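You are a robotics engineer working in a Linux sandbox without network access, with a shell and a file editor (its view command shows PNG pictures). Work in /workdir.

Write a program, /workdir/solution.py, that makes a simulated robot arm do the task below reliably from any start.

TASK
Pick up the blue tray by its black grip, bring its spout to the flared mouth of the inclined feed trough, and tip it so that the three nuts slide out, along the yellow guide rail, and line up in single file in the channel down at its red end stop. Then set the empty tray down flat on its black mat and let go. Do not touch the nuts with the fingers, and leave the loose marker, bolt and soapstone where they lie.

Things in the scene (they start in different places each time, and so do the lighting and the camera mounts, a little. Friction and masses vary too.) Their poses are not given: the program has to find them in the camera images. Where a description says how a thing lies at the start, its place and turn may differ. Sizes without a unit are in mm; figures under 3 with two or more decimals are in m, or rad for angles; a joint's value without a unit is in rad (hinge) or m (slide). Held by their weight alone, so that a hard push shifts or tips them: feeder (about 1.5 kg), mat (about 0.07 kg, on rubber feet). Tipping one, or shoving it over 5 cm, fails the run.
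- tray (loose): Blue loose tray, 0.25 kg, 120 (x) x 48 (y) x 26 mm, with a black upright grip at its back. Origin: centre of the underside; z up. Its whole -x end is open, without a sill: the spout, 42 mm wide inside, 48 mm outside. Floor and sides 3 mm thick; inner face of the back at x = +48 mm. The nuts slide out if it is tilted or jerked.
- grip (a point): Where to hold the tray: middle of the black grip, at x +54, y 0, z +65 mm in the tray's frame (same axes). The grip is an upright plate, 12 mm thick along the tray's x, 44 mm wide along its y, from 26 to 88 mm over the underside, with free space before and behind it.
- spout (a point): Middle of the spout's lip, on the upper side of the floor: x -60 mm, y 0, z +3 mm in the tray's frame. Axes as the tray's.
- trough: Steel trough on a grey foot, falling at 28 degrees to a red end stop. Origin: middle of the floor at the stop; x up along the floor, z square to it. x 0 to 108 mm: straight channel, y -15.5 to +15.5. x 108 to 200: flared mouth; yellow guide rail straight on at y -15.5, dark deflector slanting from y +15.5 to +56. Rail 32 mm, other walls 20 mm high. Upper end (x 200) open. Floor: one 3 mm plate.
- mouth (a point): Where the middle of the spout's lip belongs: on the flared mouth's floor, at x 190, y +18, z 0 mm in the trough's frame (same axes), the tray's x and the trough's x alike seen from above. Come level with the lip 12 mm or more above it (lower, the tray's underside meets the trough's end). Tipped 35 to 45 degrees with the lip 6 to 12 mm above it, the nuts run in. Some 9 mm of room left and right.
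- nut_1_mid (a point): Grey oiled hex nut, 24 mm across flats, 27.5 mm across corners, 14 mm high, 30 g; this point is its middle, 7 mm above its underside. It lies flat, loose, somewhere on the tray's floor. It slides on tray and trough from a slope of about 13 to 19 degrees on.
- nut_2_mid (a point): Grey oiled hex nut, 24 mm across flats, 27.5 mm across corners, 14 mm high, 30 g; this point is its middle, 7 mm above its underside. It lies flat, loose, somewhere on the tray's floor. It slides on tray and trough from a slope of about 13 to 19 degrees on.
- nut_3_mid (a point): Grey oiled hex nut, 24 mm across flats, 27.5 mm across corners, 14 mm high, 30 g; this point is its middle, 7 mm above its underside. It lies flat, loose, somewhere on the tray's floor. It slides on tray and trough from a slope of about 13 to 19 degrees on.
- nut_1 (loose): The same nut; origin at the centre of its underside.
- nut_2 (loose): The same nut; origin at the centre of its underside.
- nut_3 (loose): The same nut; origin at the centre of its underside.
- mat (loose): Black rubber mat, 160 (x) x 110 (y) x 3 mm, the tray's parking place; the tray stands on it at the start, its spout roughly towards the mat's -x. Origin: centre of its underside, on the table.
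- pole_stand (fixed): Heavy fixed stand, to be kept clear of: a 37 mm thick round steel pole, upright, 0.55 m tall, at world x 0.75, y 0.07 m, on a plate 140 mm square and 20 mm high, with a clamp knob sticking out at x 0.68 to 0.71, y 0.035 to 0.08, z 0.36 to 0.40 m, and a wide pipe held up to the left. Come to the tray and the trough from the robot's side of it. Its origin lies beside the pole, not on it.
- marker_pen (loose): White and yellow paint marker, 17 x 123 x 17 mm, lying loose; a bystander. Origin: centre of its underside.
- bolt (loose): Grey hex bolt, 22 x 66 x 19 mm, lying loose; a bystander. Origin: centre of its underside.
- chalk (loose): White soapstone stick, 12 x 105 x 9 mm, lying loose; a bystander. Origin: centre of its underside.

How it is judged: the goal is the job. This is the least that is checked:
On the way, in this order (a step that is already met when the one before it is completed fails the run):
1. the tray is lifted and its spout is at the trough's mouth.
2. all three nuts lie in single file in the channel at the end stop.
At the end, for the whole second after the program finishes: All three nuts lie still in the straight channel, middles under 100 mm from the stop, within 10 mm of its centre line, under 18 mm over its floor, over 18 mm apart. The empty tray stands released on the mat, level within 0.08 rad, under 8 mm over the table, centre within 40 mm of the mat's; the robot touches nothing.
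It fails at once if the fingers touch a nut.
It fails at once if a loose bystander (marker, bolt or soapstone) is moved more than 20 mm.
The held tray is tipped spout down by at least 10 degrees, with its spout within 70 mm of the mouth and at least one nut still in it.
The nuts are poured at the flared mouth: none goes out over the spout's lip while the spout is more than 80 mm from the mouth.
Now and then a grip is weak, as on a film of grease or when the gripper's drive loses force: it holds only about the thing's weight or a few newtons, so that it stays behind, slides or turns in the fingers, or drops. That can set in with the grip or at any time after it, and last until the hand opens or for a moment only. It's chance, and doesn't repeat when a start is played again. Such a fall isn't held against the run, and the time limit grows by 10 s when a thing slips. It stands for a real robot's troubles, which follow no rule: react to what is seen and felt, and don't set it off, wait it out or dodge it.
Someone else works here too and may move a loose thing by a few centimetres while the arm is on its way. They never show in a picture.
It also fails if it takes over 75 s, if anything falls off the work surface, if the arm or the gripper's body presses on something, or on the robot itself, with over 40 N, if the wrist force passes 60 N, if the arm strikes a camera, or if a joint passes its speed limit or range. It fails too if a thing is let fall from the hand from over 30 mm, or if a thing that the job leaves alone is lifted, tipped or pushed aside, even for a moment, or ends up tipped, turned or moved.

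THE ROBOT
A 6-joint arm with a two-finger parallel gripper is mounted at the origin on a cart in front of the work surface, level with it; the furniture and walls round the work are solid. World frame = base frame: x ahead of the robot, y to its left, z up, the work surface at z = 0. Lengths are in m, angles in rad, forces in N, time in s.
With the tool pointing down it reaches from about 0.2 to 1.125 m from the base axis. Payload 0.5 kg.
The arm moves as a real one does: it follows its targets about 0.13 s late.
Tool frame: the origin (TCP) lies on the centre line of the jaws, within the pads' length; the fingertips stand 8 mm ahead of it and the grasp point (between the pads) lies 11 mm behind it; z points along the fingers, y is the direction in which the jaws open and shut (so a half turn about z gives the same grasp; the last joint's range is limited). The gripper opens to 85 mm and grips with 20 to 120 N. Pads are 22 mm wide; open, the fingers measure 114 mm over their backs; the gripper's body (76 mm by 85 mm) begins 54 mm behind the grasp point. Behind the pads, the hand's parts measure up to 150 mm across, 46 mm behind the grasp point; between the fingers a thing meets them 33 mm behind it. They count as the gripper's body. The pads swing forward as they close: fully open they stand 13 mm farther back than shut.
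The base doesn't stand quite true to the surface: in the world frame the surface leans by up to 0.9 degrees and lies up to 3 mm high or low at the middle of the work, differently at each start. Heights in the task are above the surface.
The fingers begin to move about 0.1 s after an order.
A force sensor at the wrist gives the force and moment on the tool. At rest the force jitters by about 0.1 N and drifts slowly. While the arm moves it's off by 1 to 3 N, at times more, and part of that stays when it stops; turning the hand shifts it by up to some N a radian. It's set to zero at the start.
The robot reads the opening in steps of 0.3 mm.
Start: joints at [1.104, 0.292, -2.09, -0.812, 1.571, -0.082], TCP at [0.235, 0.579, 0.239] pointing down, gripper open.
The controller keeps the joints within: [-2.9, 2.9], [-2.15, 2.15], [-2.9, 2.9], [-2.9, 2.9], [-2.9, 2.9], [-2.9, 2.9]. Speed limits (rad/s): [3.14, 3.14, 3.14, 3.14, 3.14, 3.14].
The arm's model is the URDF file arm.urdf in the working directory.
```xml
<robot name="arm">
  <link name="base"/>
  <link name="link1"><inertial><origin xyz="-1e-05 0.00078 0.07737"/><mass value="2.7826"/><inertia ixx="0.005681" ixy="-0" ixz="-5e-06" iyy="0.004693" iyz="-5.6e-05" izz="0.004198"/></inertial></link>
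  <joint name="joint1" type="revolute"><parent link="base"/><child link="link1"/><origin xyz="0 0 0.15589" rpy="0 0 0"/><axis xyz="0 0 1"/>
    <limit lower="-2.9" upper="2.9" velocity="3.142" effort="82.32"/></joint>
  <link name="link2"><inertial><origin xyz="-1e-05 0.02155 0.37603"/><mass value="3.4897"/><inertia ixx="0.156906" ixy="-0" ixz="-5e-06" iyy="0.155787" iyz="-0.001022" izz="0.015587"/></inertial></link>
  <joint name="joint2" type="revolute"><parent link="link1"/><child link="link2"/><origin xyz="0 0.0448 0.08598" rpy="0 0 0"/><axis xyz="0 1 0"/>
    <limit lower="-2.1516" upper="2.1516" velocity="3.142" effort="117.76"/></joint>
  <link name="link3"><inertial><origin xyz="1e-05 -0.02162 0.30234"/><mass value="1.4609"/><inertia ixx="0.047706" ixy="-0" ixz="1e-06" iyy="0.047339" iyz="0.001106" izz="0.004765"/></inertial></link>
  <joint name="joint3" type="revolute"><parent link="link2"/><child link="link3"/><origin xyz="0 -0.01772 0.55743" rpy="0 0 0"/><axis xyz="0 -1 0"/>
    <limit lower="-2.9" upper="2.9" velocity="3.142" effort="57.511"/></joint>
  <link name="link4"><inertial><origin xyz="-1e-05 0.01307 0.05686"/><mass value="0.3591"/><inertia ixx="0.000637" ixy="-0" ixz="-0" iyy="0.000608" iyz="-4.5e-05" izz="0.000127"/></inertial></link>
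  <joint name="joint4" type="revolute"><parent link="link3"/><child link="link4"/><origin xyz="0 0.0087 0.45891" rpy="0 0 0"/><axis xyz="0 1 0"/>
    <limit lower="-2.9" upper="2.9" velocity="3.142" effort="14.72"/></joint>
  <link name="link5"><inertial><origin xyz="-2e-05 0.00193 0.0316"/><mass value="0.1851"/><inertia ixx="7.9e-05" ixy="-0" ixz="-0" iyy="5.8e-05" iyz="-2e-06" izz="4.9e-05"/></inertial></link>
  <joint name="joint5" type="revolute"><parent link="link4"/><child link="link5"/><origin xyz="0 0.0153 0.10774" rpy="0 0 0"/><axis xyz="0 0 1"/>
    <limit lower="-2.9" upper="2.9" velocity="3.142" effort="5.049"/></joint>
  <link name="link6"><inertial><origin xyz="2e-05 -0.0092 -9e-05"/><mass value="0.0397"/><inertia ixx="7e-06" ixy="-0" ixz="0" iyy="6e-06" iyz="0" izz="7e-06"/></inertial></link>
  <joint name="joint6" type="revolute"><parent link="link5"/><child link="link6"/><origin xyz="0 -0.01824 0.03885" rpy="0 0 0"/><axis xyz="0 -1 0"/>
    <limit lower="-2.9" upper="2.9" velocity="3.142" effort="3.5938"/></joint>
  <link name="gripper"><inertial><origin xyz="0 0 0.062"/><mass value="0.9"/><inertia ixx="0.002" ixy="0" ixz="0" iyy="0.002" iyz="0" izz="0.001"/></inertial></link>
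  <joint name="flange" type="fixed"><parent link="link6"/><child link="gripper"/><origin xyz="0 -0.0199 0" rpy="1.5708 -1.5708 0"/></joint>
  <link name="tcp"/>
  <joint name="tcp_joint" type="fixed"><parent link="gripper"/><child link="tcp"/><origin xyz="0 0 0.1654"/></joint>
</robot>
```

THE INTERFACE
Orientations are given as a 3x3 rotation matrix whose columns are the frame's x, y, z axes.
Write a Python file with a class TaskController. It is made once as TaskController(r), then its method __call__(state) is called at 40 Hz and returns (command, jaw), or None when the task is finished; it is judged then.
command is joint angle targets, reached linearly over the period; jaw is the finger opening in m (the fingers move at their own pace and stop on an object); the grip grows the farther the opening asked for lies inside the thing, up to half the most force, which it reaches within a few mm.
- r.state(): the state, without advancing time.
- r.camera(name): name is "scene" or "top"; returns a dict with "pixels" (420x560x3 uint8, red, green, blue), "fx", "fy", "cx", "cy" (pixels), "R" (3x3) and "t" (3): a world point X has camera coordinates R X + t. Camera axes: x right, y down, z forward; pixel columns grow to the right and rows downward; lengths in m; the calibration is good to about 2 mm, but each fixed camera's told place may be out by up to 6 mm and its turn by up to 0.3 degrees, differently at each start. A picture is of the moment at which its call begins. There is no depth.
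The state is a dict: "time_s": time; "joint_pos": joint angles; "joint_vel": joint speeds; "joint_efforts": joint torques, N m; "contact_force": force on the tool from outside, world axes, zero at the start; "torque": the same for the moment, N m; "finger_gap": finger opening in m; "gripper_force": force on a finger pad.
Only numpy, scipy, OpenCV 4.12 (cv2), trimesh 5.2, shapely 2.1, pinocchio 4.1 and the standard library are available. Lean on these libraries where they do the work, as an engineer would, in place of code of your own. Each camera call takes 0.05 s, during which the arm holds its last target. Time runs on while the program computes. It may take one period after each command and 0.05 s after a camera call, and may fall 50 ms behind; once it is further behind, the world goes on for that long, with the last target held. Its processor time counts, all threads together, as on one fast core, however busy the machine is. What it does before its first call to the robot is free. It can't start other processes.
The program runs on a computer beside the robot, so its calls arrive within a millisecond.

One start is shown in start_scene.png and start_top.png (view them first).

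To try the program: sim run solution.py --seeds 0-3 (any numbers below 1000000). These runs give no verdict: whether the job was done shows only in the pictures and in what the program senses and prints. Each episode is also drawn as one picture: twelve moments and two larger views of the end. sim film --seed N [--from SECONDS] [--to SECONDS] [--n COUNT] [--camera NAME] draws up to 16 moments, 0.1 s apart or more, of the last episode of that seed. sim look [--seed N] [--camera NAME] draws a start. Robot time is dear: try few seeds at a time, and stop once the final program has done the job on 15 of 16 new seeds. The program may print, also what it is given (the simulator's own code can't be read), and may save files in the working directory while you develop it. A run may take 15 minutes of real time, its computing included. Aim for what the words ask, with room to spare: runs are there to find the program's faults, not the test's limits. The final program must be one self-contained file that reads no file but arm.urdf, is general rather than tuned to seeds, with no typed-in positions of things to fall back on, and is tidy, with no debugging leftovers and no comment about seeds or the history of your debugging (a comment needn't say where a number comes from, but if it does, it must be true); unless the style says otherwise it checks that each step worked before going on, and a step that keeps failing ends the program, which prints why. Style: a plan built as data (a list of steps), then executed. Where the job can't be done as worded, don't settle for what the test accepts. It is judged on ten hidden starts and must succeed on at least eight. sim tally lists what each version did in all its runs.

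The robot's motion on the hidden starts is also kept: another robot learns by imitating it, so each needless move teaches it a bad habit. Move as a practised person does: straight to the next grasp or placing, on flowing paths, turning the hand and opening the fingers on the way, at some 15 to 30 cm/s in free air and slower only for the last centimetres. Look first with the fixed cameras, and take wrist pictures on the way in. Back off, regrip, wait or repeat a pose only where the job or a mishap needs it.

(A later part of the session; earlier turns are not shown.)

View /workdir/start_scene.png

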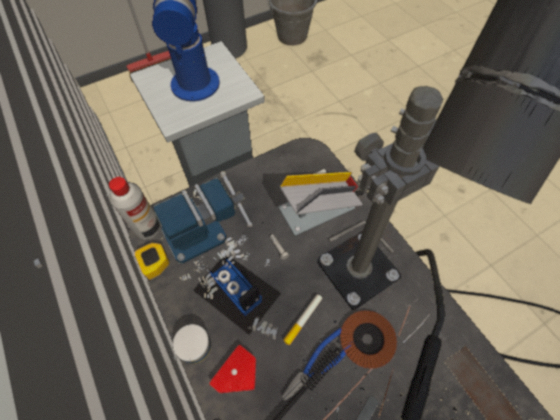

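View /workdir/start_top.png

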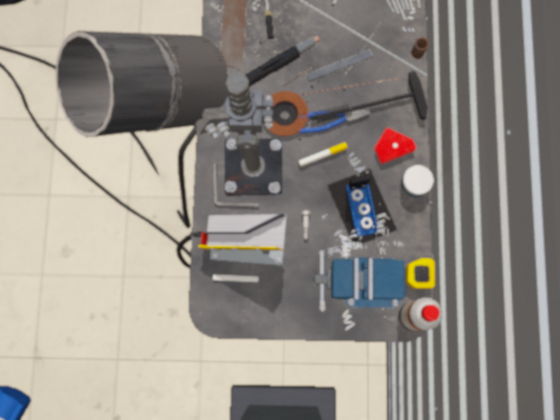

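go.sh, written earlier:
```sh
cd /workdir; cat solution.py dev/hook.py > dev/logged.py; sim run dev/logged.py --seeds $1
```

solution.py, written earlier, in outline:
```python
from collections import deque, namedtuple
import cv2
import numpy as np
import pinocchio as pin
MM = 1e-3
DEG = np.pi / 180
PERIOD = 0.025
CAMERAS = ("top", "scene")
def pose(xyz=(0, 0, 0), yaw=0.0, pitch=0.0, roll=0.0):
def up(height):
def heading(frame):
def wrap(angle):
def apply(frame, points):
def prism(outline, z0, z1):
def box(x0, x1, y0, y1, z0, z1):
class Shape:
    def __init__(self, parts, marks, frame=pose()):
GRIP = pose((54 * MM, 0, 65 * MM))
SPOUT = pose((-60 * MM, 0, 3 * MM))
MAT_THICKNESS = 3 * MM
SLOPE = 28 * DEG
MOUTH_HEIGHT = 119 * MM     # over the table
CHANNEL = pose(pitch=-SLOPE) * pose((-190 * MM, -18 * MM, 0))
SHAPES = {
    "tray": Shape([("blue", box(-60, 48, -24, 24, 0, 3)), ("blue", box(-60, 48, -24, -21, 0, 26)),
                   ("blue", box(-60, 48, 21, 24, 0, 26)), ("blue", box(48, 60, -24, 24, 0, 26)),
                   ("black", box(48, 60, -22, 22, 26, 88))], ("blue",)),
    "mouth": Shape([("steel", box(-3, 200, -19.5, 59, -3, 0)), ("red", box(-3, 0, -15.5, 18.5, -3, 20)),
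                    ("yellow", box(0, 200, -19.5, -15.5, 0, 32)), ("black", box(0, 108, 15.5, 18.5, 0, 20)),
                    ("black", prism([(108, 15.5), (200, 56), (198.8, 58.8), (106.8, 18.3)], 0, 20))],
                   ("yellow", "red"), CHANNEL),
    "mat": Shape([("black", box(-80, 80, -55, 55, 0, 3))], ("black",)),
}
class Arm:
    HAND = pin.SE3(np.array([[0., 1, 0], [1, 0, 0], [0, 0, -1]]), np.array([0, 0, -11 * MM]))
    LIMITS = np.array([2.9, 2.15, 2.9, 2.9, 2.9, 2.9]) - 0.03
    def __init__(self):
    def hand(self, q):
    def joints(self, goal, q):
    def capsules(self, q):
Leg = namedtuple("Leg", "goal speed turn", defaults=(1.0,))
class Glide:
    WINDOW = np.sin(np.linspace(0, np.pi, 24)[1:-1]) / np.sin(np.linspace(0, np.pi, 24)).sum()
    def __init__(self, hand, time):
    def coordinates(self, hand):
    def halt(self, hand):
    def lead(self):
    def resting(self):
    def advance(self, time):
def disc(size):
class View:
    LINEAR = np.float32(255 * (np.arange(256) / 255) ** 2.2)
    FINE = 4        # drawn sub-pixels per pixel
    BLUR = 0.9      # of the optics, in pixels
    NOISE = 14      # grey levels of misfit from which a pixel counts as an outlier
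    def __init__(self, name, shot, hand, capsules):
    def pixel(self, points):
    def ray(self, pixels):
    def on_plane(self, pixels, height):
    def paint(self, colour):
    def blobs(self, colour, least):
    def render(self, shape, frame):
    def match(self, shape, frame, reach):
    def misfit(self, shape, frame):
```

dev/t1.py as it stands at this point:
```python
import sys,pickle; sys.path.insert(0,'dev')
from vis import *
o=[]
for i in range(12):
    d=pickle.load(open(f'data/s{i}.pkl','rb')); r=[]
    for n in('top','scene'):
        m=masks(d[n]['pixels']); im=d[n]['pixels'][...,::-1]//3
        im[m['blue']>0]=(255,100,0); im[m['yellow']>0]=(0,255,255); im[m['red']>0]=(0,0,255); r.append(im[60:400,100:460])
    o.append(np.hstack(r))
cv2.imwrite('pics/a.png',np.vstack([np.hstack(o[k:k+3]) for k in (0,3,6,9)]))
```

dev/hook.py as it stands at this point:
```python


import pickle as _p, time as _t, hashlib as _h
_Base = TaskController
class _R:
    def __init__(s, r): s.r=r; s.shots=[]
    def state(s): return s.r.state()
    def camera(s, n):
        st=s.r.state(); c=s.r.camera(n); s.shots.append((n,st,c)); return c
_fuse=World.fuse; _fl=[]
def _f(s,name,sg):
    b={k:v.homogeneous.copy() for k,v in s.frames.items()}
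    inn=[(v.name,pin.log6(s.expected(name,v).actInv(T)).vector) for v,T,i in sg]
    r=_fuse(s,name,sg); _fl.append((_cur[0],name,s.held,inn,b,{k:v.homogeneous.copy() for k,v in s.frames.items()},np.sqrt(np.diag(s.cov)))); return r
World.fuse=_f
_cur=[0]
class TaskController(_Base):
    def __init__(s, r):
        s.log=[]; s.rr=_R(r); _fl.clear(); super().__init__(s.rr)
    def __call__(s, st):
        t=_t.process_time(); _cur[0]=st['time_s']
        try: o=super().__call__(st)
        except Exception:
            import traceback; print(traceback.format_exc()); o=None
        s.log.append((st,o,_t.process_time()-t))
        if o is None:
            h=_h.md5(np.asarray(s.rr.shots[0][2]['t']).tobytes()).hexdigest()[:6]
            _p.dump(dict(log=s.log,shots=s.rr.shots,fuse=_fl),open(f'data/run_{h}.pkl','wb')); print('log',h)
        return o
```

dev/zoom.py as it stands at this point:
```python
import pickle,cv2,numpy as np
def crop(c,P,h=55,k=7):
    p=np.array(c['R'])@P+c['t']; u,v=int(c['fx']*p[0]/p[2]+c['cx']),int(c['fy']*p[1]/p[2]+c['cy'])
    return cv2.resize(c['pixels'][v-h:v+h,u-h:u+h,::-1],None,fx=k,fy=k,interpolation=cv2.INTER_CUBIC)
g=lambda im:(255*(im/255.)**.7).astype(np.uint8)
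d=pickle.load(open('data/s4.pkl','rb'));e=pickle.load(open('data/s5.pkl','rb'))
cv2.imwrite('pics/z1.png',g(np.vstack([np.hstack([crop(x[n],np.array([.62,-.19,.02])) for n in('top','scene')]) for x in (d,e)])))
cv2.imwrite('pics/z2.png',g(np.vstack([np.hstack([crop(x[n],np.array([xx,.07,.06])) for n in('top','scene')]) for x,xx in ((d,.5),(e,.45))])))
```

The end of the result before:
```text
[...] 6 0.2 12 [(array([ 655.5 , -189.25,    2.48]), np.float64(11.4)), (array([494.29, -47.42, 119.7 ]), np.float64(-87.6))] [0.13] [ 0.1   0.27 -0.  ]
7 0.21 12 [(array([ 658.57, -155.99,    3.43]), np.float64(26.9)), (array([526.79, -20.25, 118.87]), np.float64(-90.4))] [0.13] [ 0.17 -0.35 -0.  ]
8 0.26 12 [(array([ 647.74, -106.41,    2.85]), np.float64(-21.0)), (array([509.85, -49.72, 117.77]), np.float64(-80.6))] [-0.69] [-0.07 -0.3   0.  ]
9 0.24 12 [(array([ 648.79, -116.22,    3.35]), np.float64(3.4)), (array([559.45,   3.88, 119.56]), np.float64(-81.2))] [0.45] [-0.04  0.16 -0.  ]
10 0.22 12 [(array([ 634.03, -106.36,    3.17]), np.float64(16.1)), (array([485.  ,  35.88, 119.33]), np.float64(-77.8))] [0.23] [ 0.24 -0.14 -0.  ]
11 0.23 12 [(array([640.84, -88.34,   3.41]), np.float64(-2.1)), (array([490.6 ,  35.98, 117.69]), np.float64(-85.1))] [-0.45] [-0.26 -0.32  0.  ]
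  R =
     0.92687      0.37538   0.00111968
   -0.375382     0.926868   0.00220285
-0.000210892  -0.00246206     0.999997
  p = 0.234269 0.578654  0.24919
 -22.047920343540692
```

```bash
cd /workdir; cat > dev/k.py <<'E'
import sys; sys.path.insert(0,'.')
from solution import *
np.set_printoptions(precision=2,suppress=True,linewidth=200)
a=Arm(); q0=np.array([1.104,0.292,-2.09,-0.812,1.571,-0.082])
def go(T,q):
    A=a.hand(q)
    for s in np.linspace(0,1,40): q=a.joints(pin.SE3.Interpolate(A,T,s),q)
    return q
for y in(-45,0,45,60):
    q=go(pose((.69,-.19,.068),y*DEG),q0); print(y,q)
for p,y in (((.44,-.02),-95),((.56,0),-78)):
  for tip in(0,42):
    T=pose((*p,.13),y*DEG,-tip*DEG)*SPOUT.inverse()*GRIP
    q=go(T,go(pose((.6,-.15,.2),-1),q0)); print(p,tip,q); a.hand(q); print(np.array([a.data.oMi[j].translation for j in range(3,7)]).round(3).tolist())
E
python3 dev/k.py; bash dev/go.sh 0
```

```text
-45 [-0.34  0.7  -1.97 -1.1   1.57 -1.13]
0 [-0.34  0.7  -1.97 -1.1   1.57 -1.91]
45 [-0.34  0.7  -1.97 -1.1   1.57 -2.7 ]
60 [-0.34  0.7  -1.97 -1.1   1.57 -2.87]
(0.44, -0.02) 0 [-0.41  0.16 -2.5  -1.09  1.57 -0.33]
[[0.093, -0.011, 0.792], [0.29, -0.088, 0.385], [0.395, -0.118, 0.385], [0.43, -0.134, 0.366]]
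(0.44, -0.02) 42 [ 0.03  0.1  -2.47 -0.89  0.84  0.16]
[[0.054, 0.029, 0.797], [0.302, 0.045, 0.411], [0.409, 0.064, 0.4], [0.446, 0.053, 0.382]]
(0.56, 0) 0 [-0.27  0.35 -2.2  -0.98  1.57 -0.48]
[[0.19, -0.026, 0.766], [0.438, -0.086, 0.385], [0.546, -0.101, 0.385], [0.584, -0.112, 0.366]]
(0.56, 0) 42 [ 0.06  0.31 -2.3  -1.18  0.85 -0.2 ]
[[0.168, 0.037, 0.773], [0.398, 0.06, 0.376], [0.504, 0.081, 0.39], [0.545, 0.072, 0.382]]
seed 0: ran (20.93 s, 0.06 s of it while the program computed)
  peaks (forces smoothed over 0.04 s; joint_speed as a share of its limit): {'wrist_N': 4.48, 'joint_speed': 0.36}
  printed:
    survey 0.0
    reach 0.46
    grip 5.16
    carry 6.06
    pour 11.03
    park 14.01
    release 17.93
    log 9b5476
seed 0 drawn, picture: /workdir/pics/film_13_0.png
1 run
```

View /workdir/pics/film_13_0.png

```bash
cd /workdir; cat > dev/show.py <<'E'
import sys,pickle; sys.path.insert(0,'.')
from solution import *
np.set_printoptions(precision=2,suppress=True,linewidth=200)
d=pickle.load(open(f'data/run_{sys.argv[1]}.pkl','rb')); a=Arm()
t0,t1=(float(x) for x in sys.argv[2:4]) if len(sys.argv)>3 else (0,99)
ims=[]
for n,st,c in d['shots']:
    if not t0<=st['time_s']<=t1: continue
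    q=np.array(st['joint_pos']); v=View(n,c,a.hand(q),a.capsules(q)); im=v.rgb[...,::-1].copy()
    x0,y0=(170,100) if n=='top' else (150,110)
    k=2 if len(sys.argv)<5 else int(sys.argv[4])
    im=cv2.resize(im[y0:y0+220,x0:x0+240],None,fx=k,fy=k,interpolation=cv2.INTER_CUBIC); f=cv2.resize(v.free[y0:y0+220,x0:x0+240],None,fx=k,fy=k,interpolation=0)
    im=(255*(im/255)**.8).astype(np.uint8)
    cv2.drawContours(im,cv2.findContours(1-f,cv2.RETR_LIST,cv2.CHAIN_APPROX_NONE)[0],-1,(0,255,0),1)
    cv2.putText(im,f"{st['time_s']:.2f} {(v.hand.translation*1e3).round().astype(int)}",(5,20),0,.6,(255,255,255),2); ims.append(im)
w=4 if k<=2 else 2
while len(ims)%w: ims.append(0*ims[0])
cv2.imwrite('pics/a.png',np.vstack([np.hstack(ims[k:k+w]) for k in range(0,len(ims),w)]))
E
cat > dev/fz.py <<'E'
import sys,pickle; sys.path.insert(0,'.')
from solution import *
np.set_printoptions(precision=1,suppress=True,linewidth=200)
S=np.array([1e3]*3+[1/DEG]*3)
for h in sys.argv[1:]:
  d=pickle.load(open(f'data/run_{h}.pkl','rb')); print(h, 'max cpu',np.sort([l[2] for l in d['log']])[-6:]*1e3)
  for t,name,held,inn,b,a,sd in d['fuse']:
    print(' ',round(t,2),name,held,*[(n[0],v*S) for n,v in inn], 'inhand' if held and name=='tray' else '', pin.log6(pin.SE3(a['tray'])*GRIP).vector*S if held and name=='tray' else '')
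E
cat > dev/plot.py <<'E'
import sys,pickle; sys.path.insert(0,'.')
from solution import *
d=pickle.load(open(f'data/run_{sys.argv[1]}.pkl','rb')); a=Arm()
t0,t1=(float(x) for x in sys.argv[2:4]) if len(sys.argv)>3 else (0,99)
L=[l for l in d['log'] if l[1] is not None and t0<=l[0]['time_s']<=t1]; t=np.array([l[0]['time_s'] for l in L]); g=lambda k:np.array([l[0][k] for l in L]).reshape(len(L),-1)
P=np.array([a.hand(q).translation for q in g('joint_pos')]); C=np.array([a.hand(l[1][0]).translation for l in L])
V=np.array([pin.computeFrameJacobian(a.model,a.data,q,a.frame,pin.LOCAL_WORLD_ALIGNED)[:3]@w for q,w in zip(g('joint_pos'),g('joint_vel'))])
Th=np.array([a.hand(q).rotation.T@w for q,w in zip(g('joint_pos'),g('torque'))])
rows=[('z mm',np.c_[P[:,2],C[:,2]]*1e3),('vel',np.c_[V,np.linalg.norm(V,axis=1)]),('err mm',(C-P).clip(-.004,.004)*1e3),('force',g('contact_force')),('torque hand',Th),('gap/grip',np.c_[g('finger_gap')*1e3,g('gripper_force')])]
W,H=1900,240; out=[]
for n,Y in rows:
    im=np.full((H,W,3),255,np.uint8); lo,hi=Y.min(),Y.max()+1e-9; X=60+(t-t[0])/(t[-1]-t[0])*(W-70)
    for s in np.arange(np.ceil(t[0]),t[-1],1 if t[-1]-t[0]>6 else .25):
        x=int(np.interp(s,t,X)); cv2.line(im,(x,0),(x,H),(225,)*3); cv2.putText(im,f'{s:g}',(x,H-3),0,.4,(0,0,0))
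    for y in np.linspace(lo,hi,6):
        yy=int(H-15-(y-lo)/(hi-lo)*(H-30)); cv2.line(im,(55,yy),(W,yy),(225,)*3); cv2.putText(im,f'{y:.3g}',(0,yy),0,.45,(0,0,0))
    for k in range(Y.shape[1]): cv2.polylines(im,[np.int32(np.c_[X,H-15-(Y[:,k]-lo)/(hi-lo)*(H-30)])],False,[(0,0,255),(0,160,0),(255,0,0),(0,0,0)][k],1,cv2.LINE_AA)
    cv2.putText(im,n,(70,15),0,.6,(0,0,0)); out.append(im)
cv2.imwrite('pics/b.png',np.vstack(out))
E
python3 dev/show.py 9b5476; python3 dev/fz.py 9b5476; python3 dev/plot.py 9b5476
```

View /workdir/pics/a.png

View /workdir/pics/b.png

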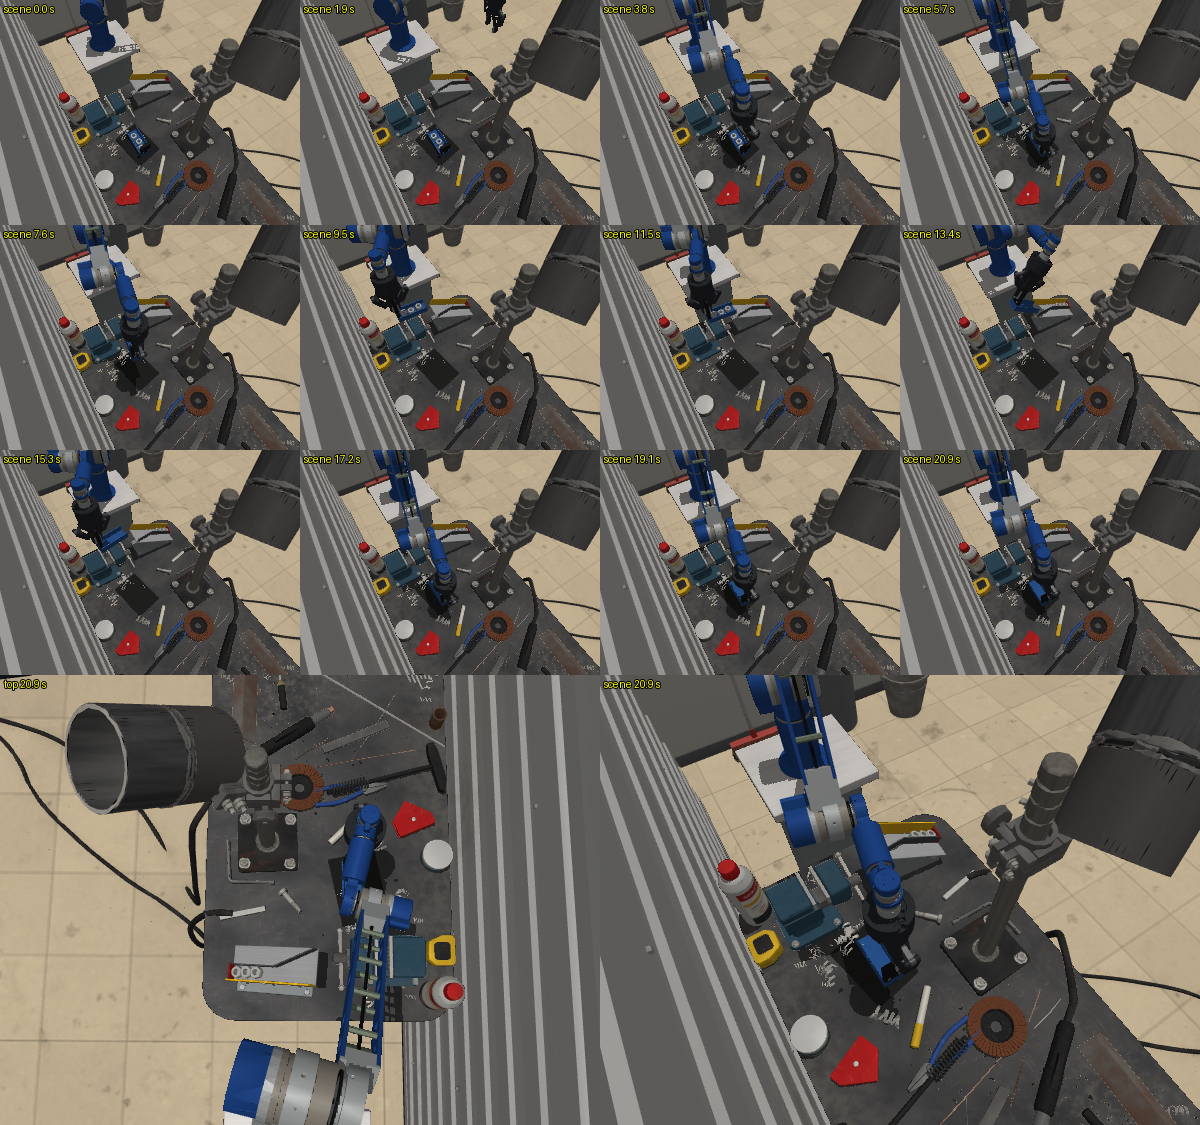

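```text
9b5476 max cpu [ 19.7  22.2  22.4  23.   28.1 132.8]
  0.31 tray False ('t', array([ 3.5,  0.1,  1. ,  0.3,  0.2, -0.8])) ('s', array([-5. ,  2.7,  3.7, -0.2,  0.2, -1.2]))  
  0.46 mouth False ('t', array([ 5.1, 11.9,  2.9, -0. ,  1. ,  0.2])) ('s', array([ 3.1,  6.6, -4.4,  0.2,  1.1,  0.1]))  
  9.56 tray True ('t', array([-9.9, -2.5, -0.1, -0.4,  0.1, -0.1])) ('s', array([-0.7, -1.3,  1.9, -2.1, -5.4,  5. ])) inhand [-0.2 -5.  -1.2 -0.2 -0.1  0.1]
  11.03 tray True ('t', array([ 2.1, -0.1,  0.5, -0.7,  0.2,  0.3])) ('s', array([ 1.3, -1.4, -0.3, -1.6, -1.1, -0.1])) inhand [-0.2 -4.7 -0.9 -0.4 -0.5  0.1]
```

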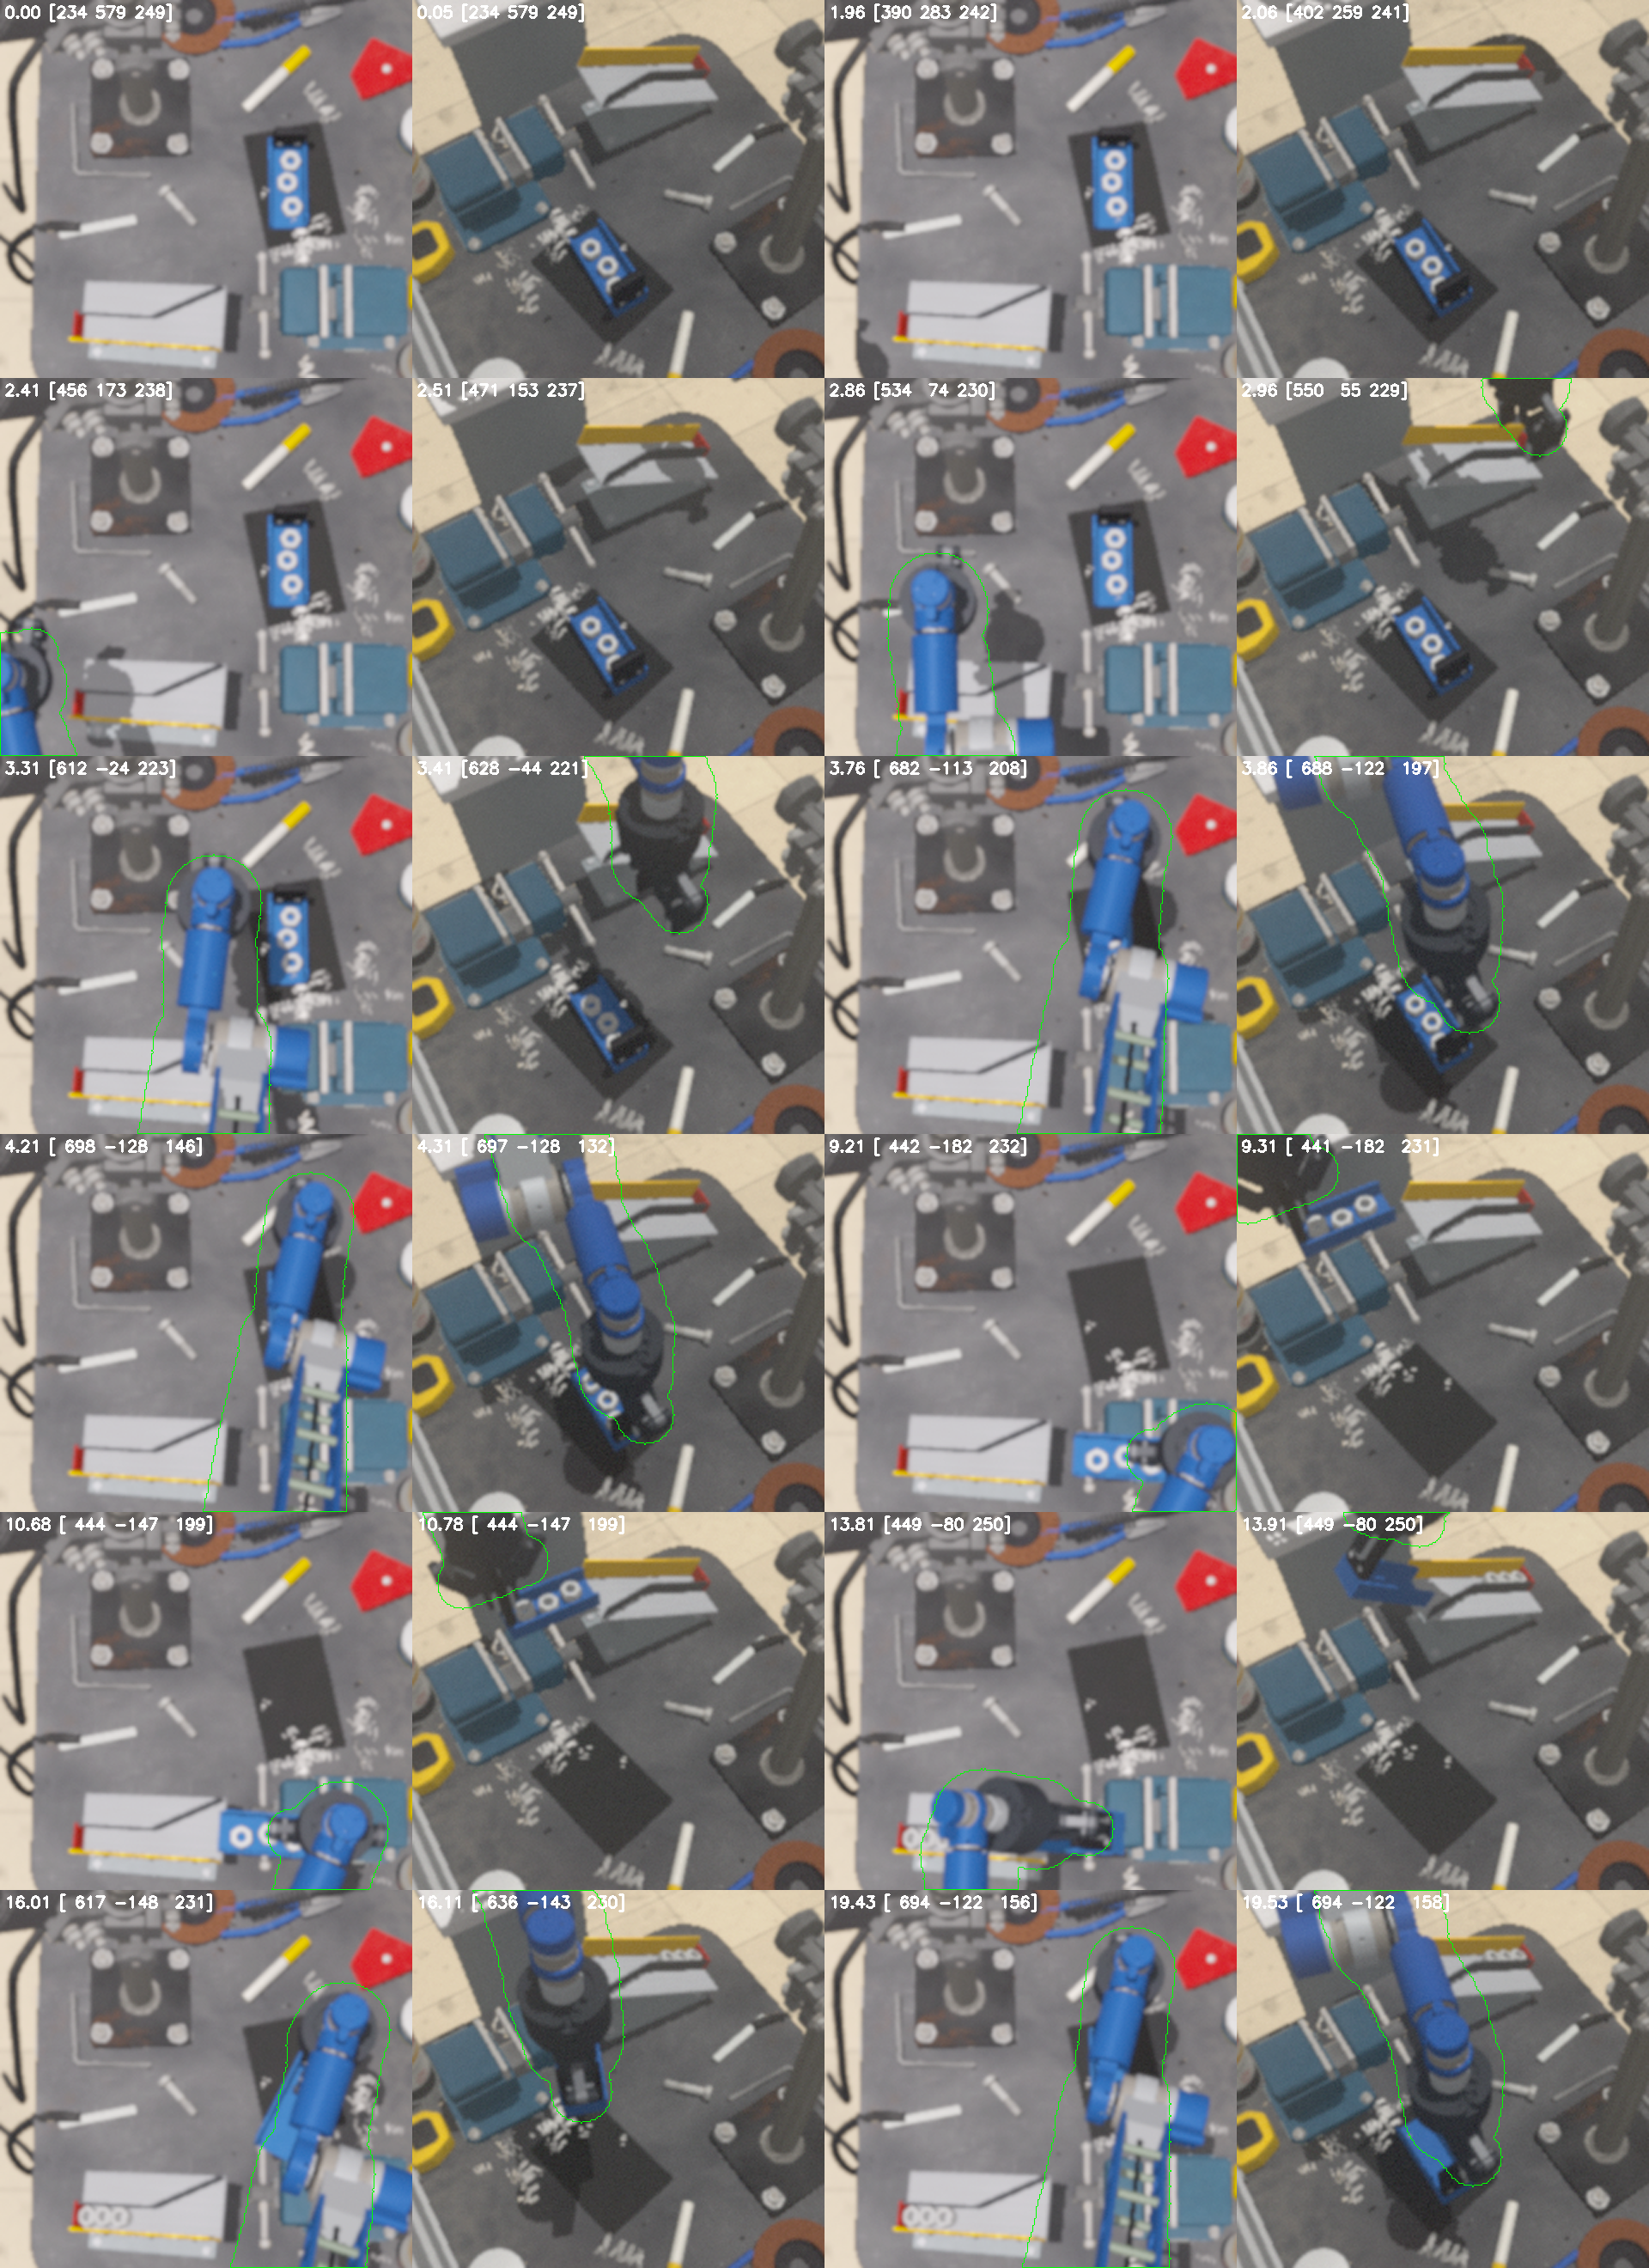

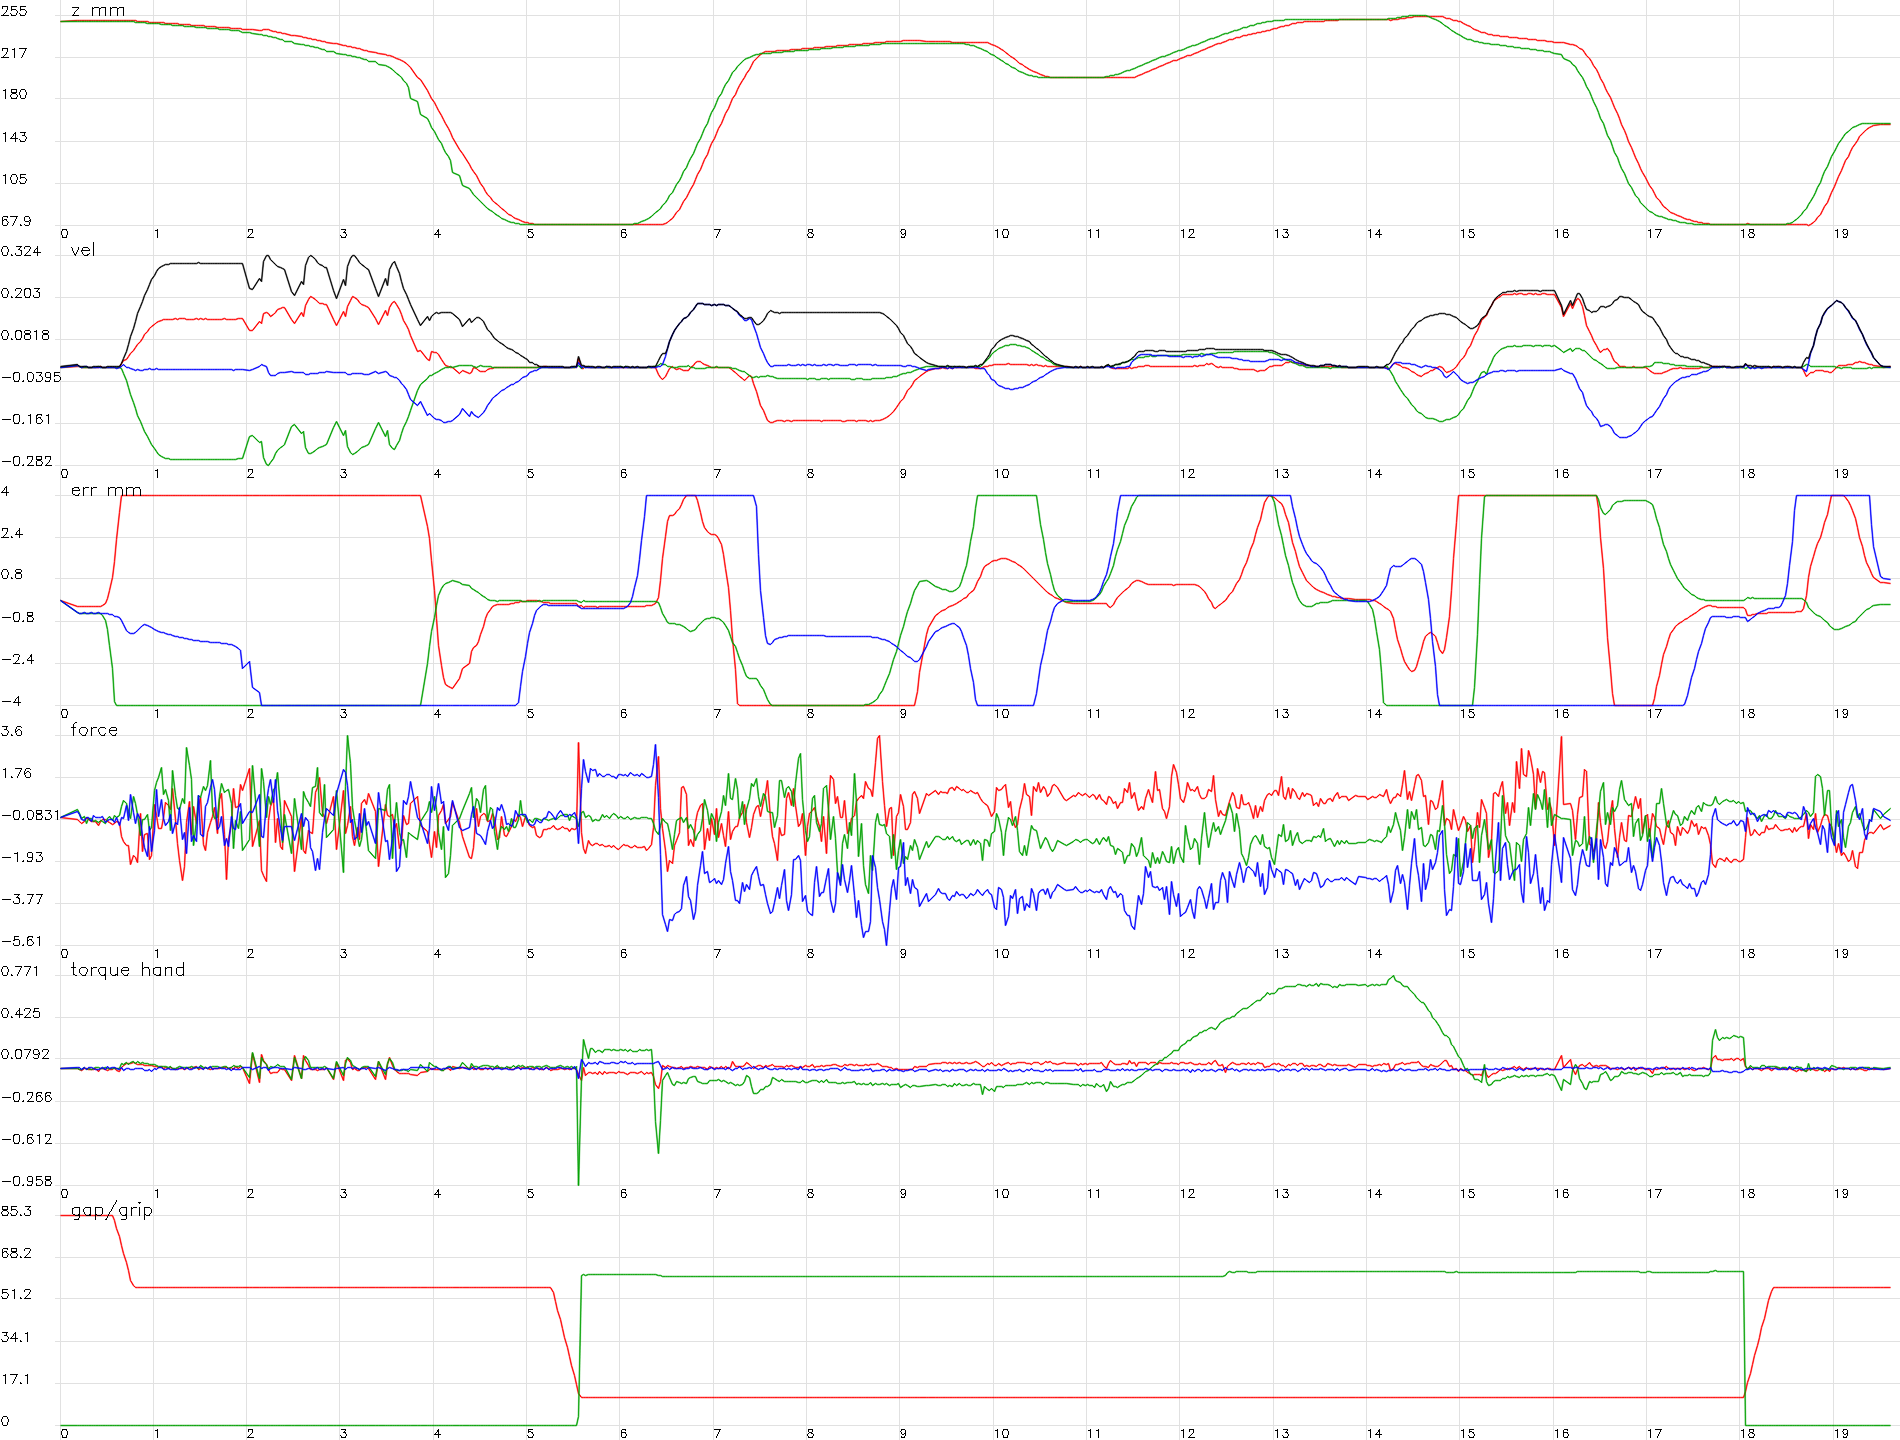

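```bash
cd /workdir; cat > dev/ov.py <<'E'
import sys,pickle; sys.path.insert(0,'.')
from solution import *
def outline(im,v,shape,T,x0,y0,k,col):
    Q=apply(T,shape.quads); f=(shape.normals@T.rotation.T*Q[:,0]).sum(1)<0
    for q in v.pixel(Q[f]): cv2.polylines(im,[np.int32(((q-(x0,y0)+.5)*k-.5)*16)],True,col,1,cv2.LINE_AA,4)
def panels(h,t0,t1,k=6,r=38,draw=True):
    d=pickle.load(open(f'data/run_{h}.pkl','rb')); a=Arm(); ims=[]
    for n,st,c in d['shots']:
        t=st['time_s']
        if not t0<=t<=t1: continue
        q=np.array(st['joint_pos']); v=View(n,c,a.hand(q),a.capsules(q))
        F=[f for f in d['fuse'] if f[0]>=t and f[1]=='tray'] or d['fuse'][-1:]; F=F[0]; fr={k:pin.SE3(x) for k,x in F[5].items()}
        Tt=fr[n].actInv((v.hand if F[2] else fr['table'])*fr['tray']); Tm=fr[n].actInv(fr['table']*fr['mouth'])
        x0,y0=(v.pixel((Tt*SPOUT).translation)-r).astype(int)
        im=cv2.resize(v.rgb[y0:y0+2*r,x0:x0+2*r,::-1],None,fx=k,fy=k,interpolation=cv2.INTER_CUBIC); im=(255*(im/255)**.75).astype(np.uint8)
        if draw: outline(im,v,SHAPES['tray'],Tt,x0,y0,k,(0,255,0)); outline(im,v,SHAPES['mouth'],Tm,x0,y0,k,(255,0,255))
        cv2.putText(im,f'{h} {t:.2f}',(5,20),0,.6,(255,255,255),2); ims.append(im)
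    return ims
def sheet(ims,w=4):
    while len(ims)%w: ims.append(0*ims[0])
    cv2.imwrite('pics/a.png',np.vstack([np.hstack(ims[k:k+w]) for k in range(0,len(ims),w)]))
if __name__=='__main__':
    sheet(panels(sys.argv[1],float(sys.argv[2]),float(sys.argv[3]),7,45),3)
E
python3 dev/ov.py 9b5476 9 14
cat > dev/vice.py <<'E'
import sys,pickle; sys.path.insert(0,'.')
from solution import *
d=pickle.load(open('data/s4.pkl','rb')); vs=[View(n,d[n],None,[]) for n in CAMERAS]
out=[]
for z in (0.05,.07,.09,.11):
    X,Y=np.meshgrid(np.arange(.62,.32,-.001),np.arange(-.05,-.45,-.001),indexing='ij'); P=np.dstack([X,Y,0*X+z])
    r=[cv2.remap(v.rgb[...,::-1],v.pixel(apply(v.told.inverse(),P)).astype(np.float32),None,1) for v in vs]
    g=[cv2.cvtColor(x,cv2.COLOR_BGR2GRAY).astype(float) for x in r]
    out.append(np.vstack(r+[np.dstack([g[0],g[1]*1.4,g[0]]).clip(0,255).astype(np.uint8)]))
cv2.imwrite('pics/b.png',np.hstack(out))
E
python3 dev/vice.py
```

View /workdir/pics/a.png

View /workdir/pics/b.png

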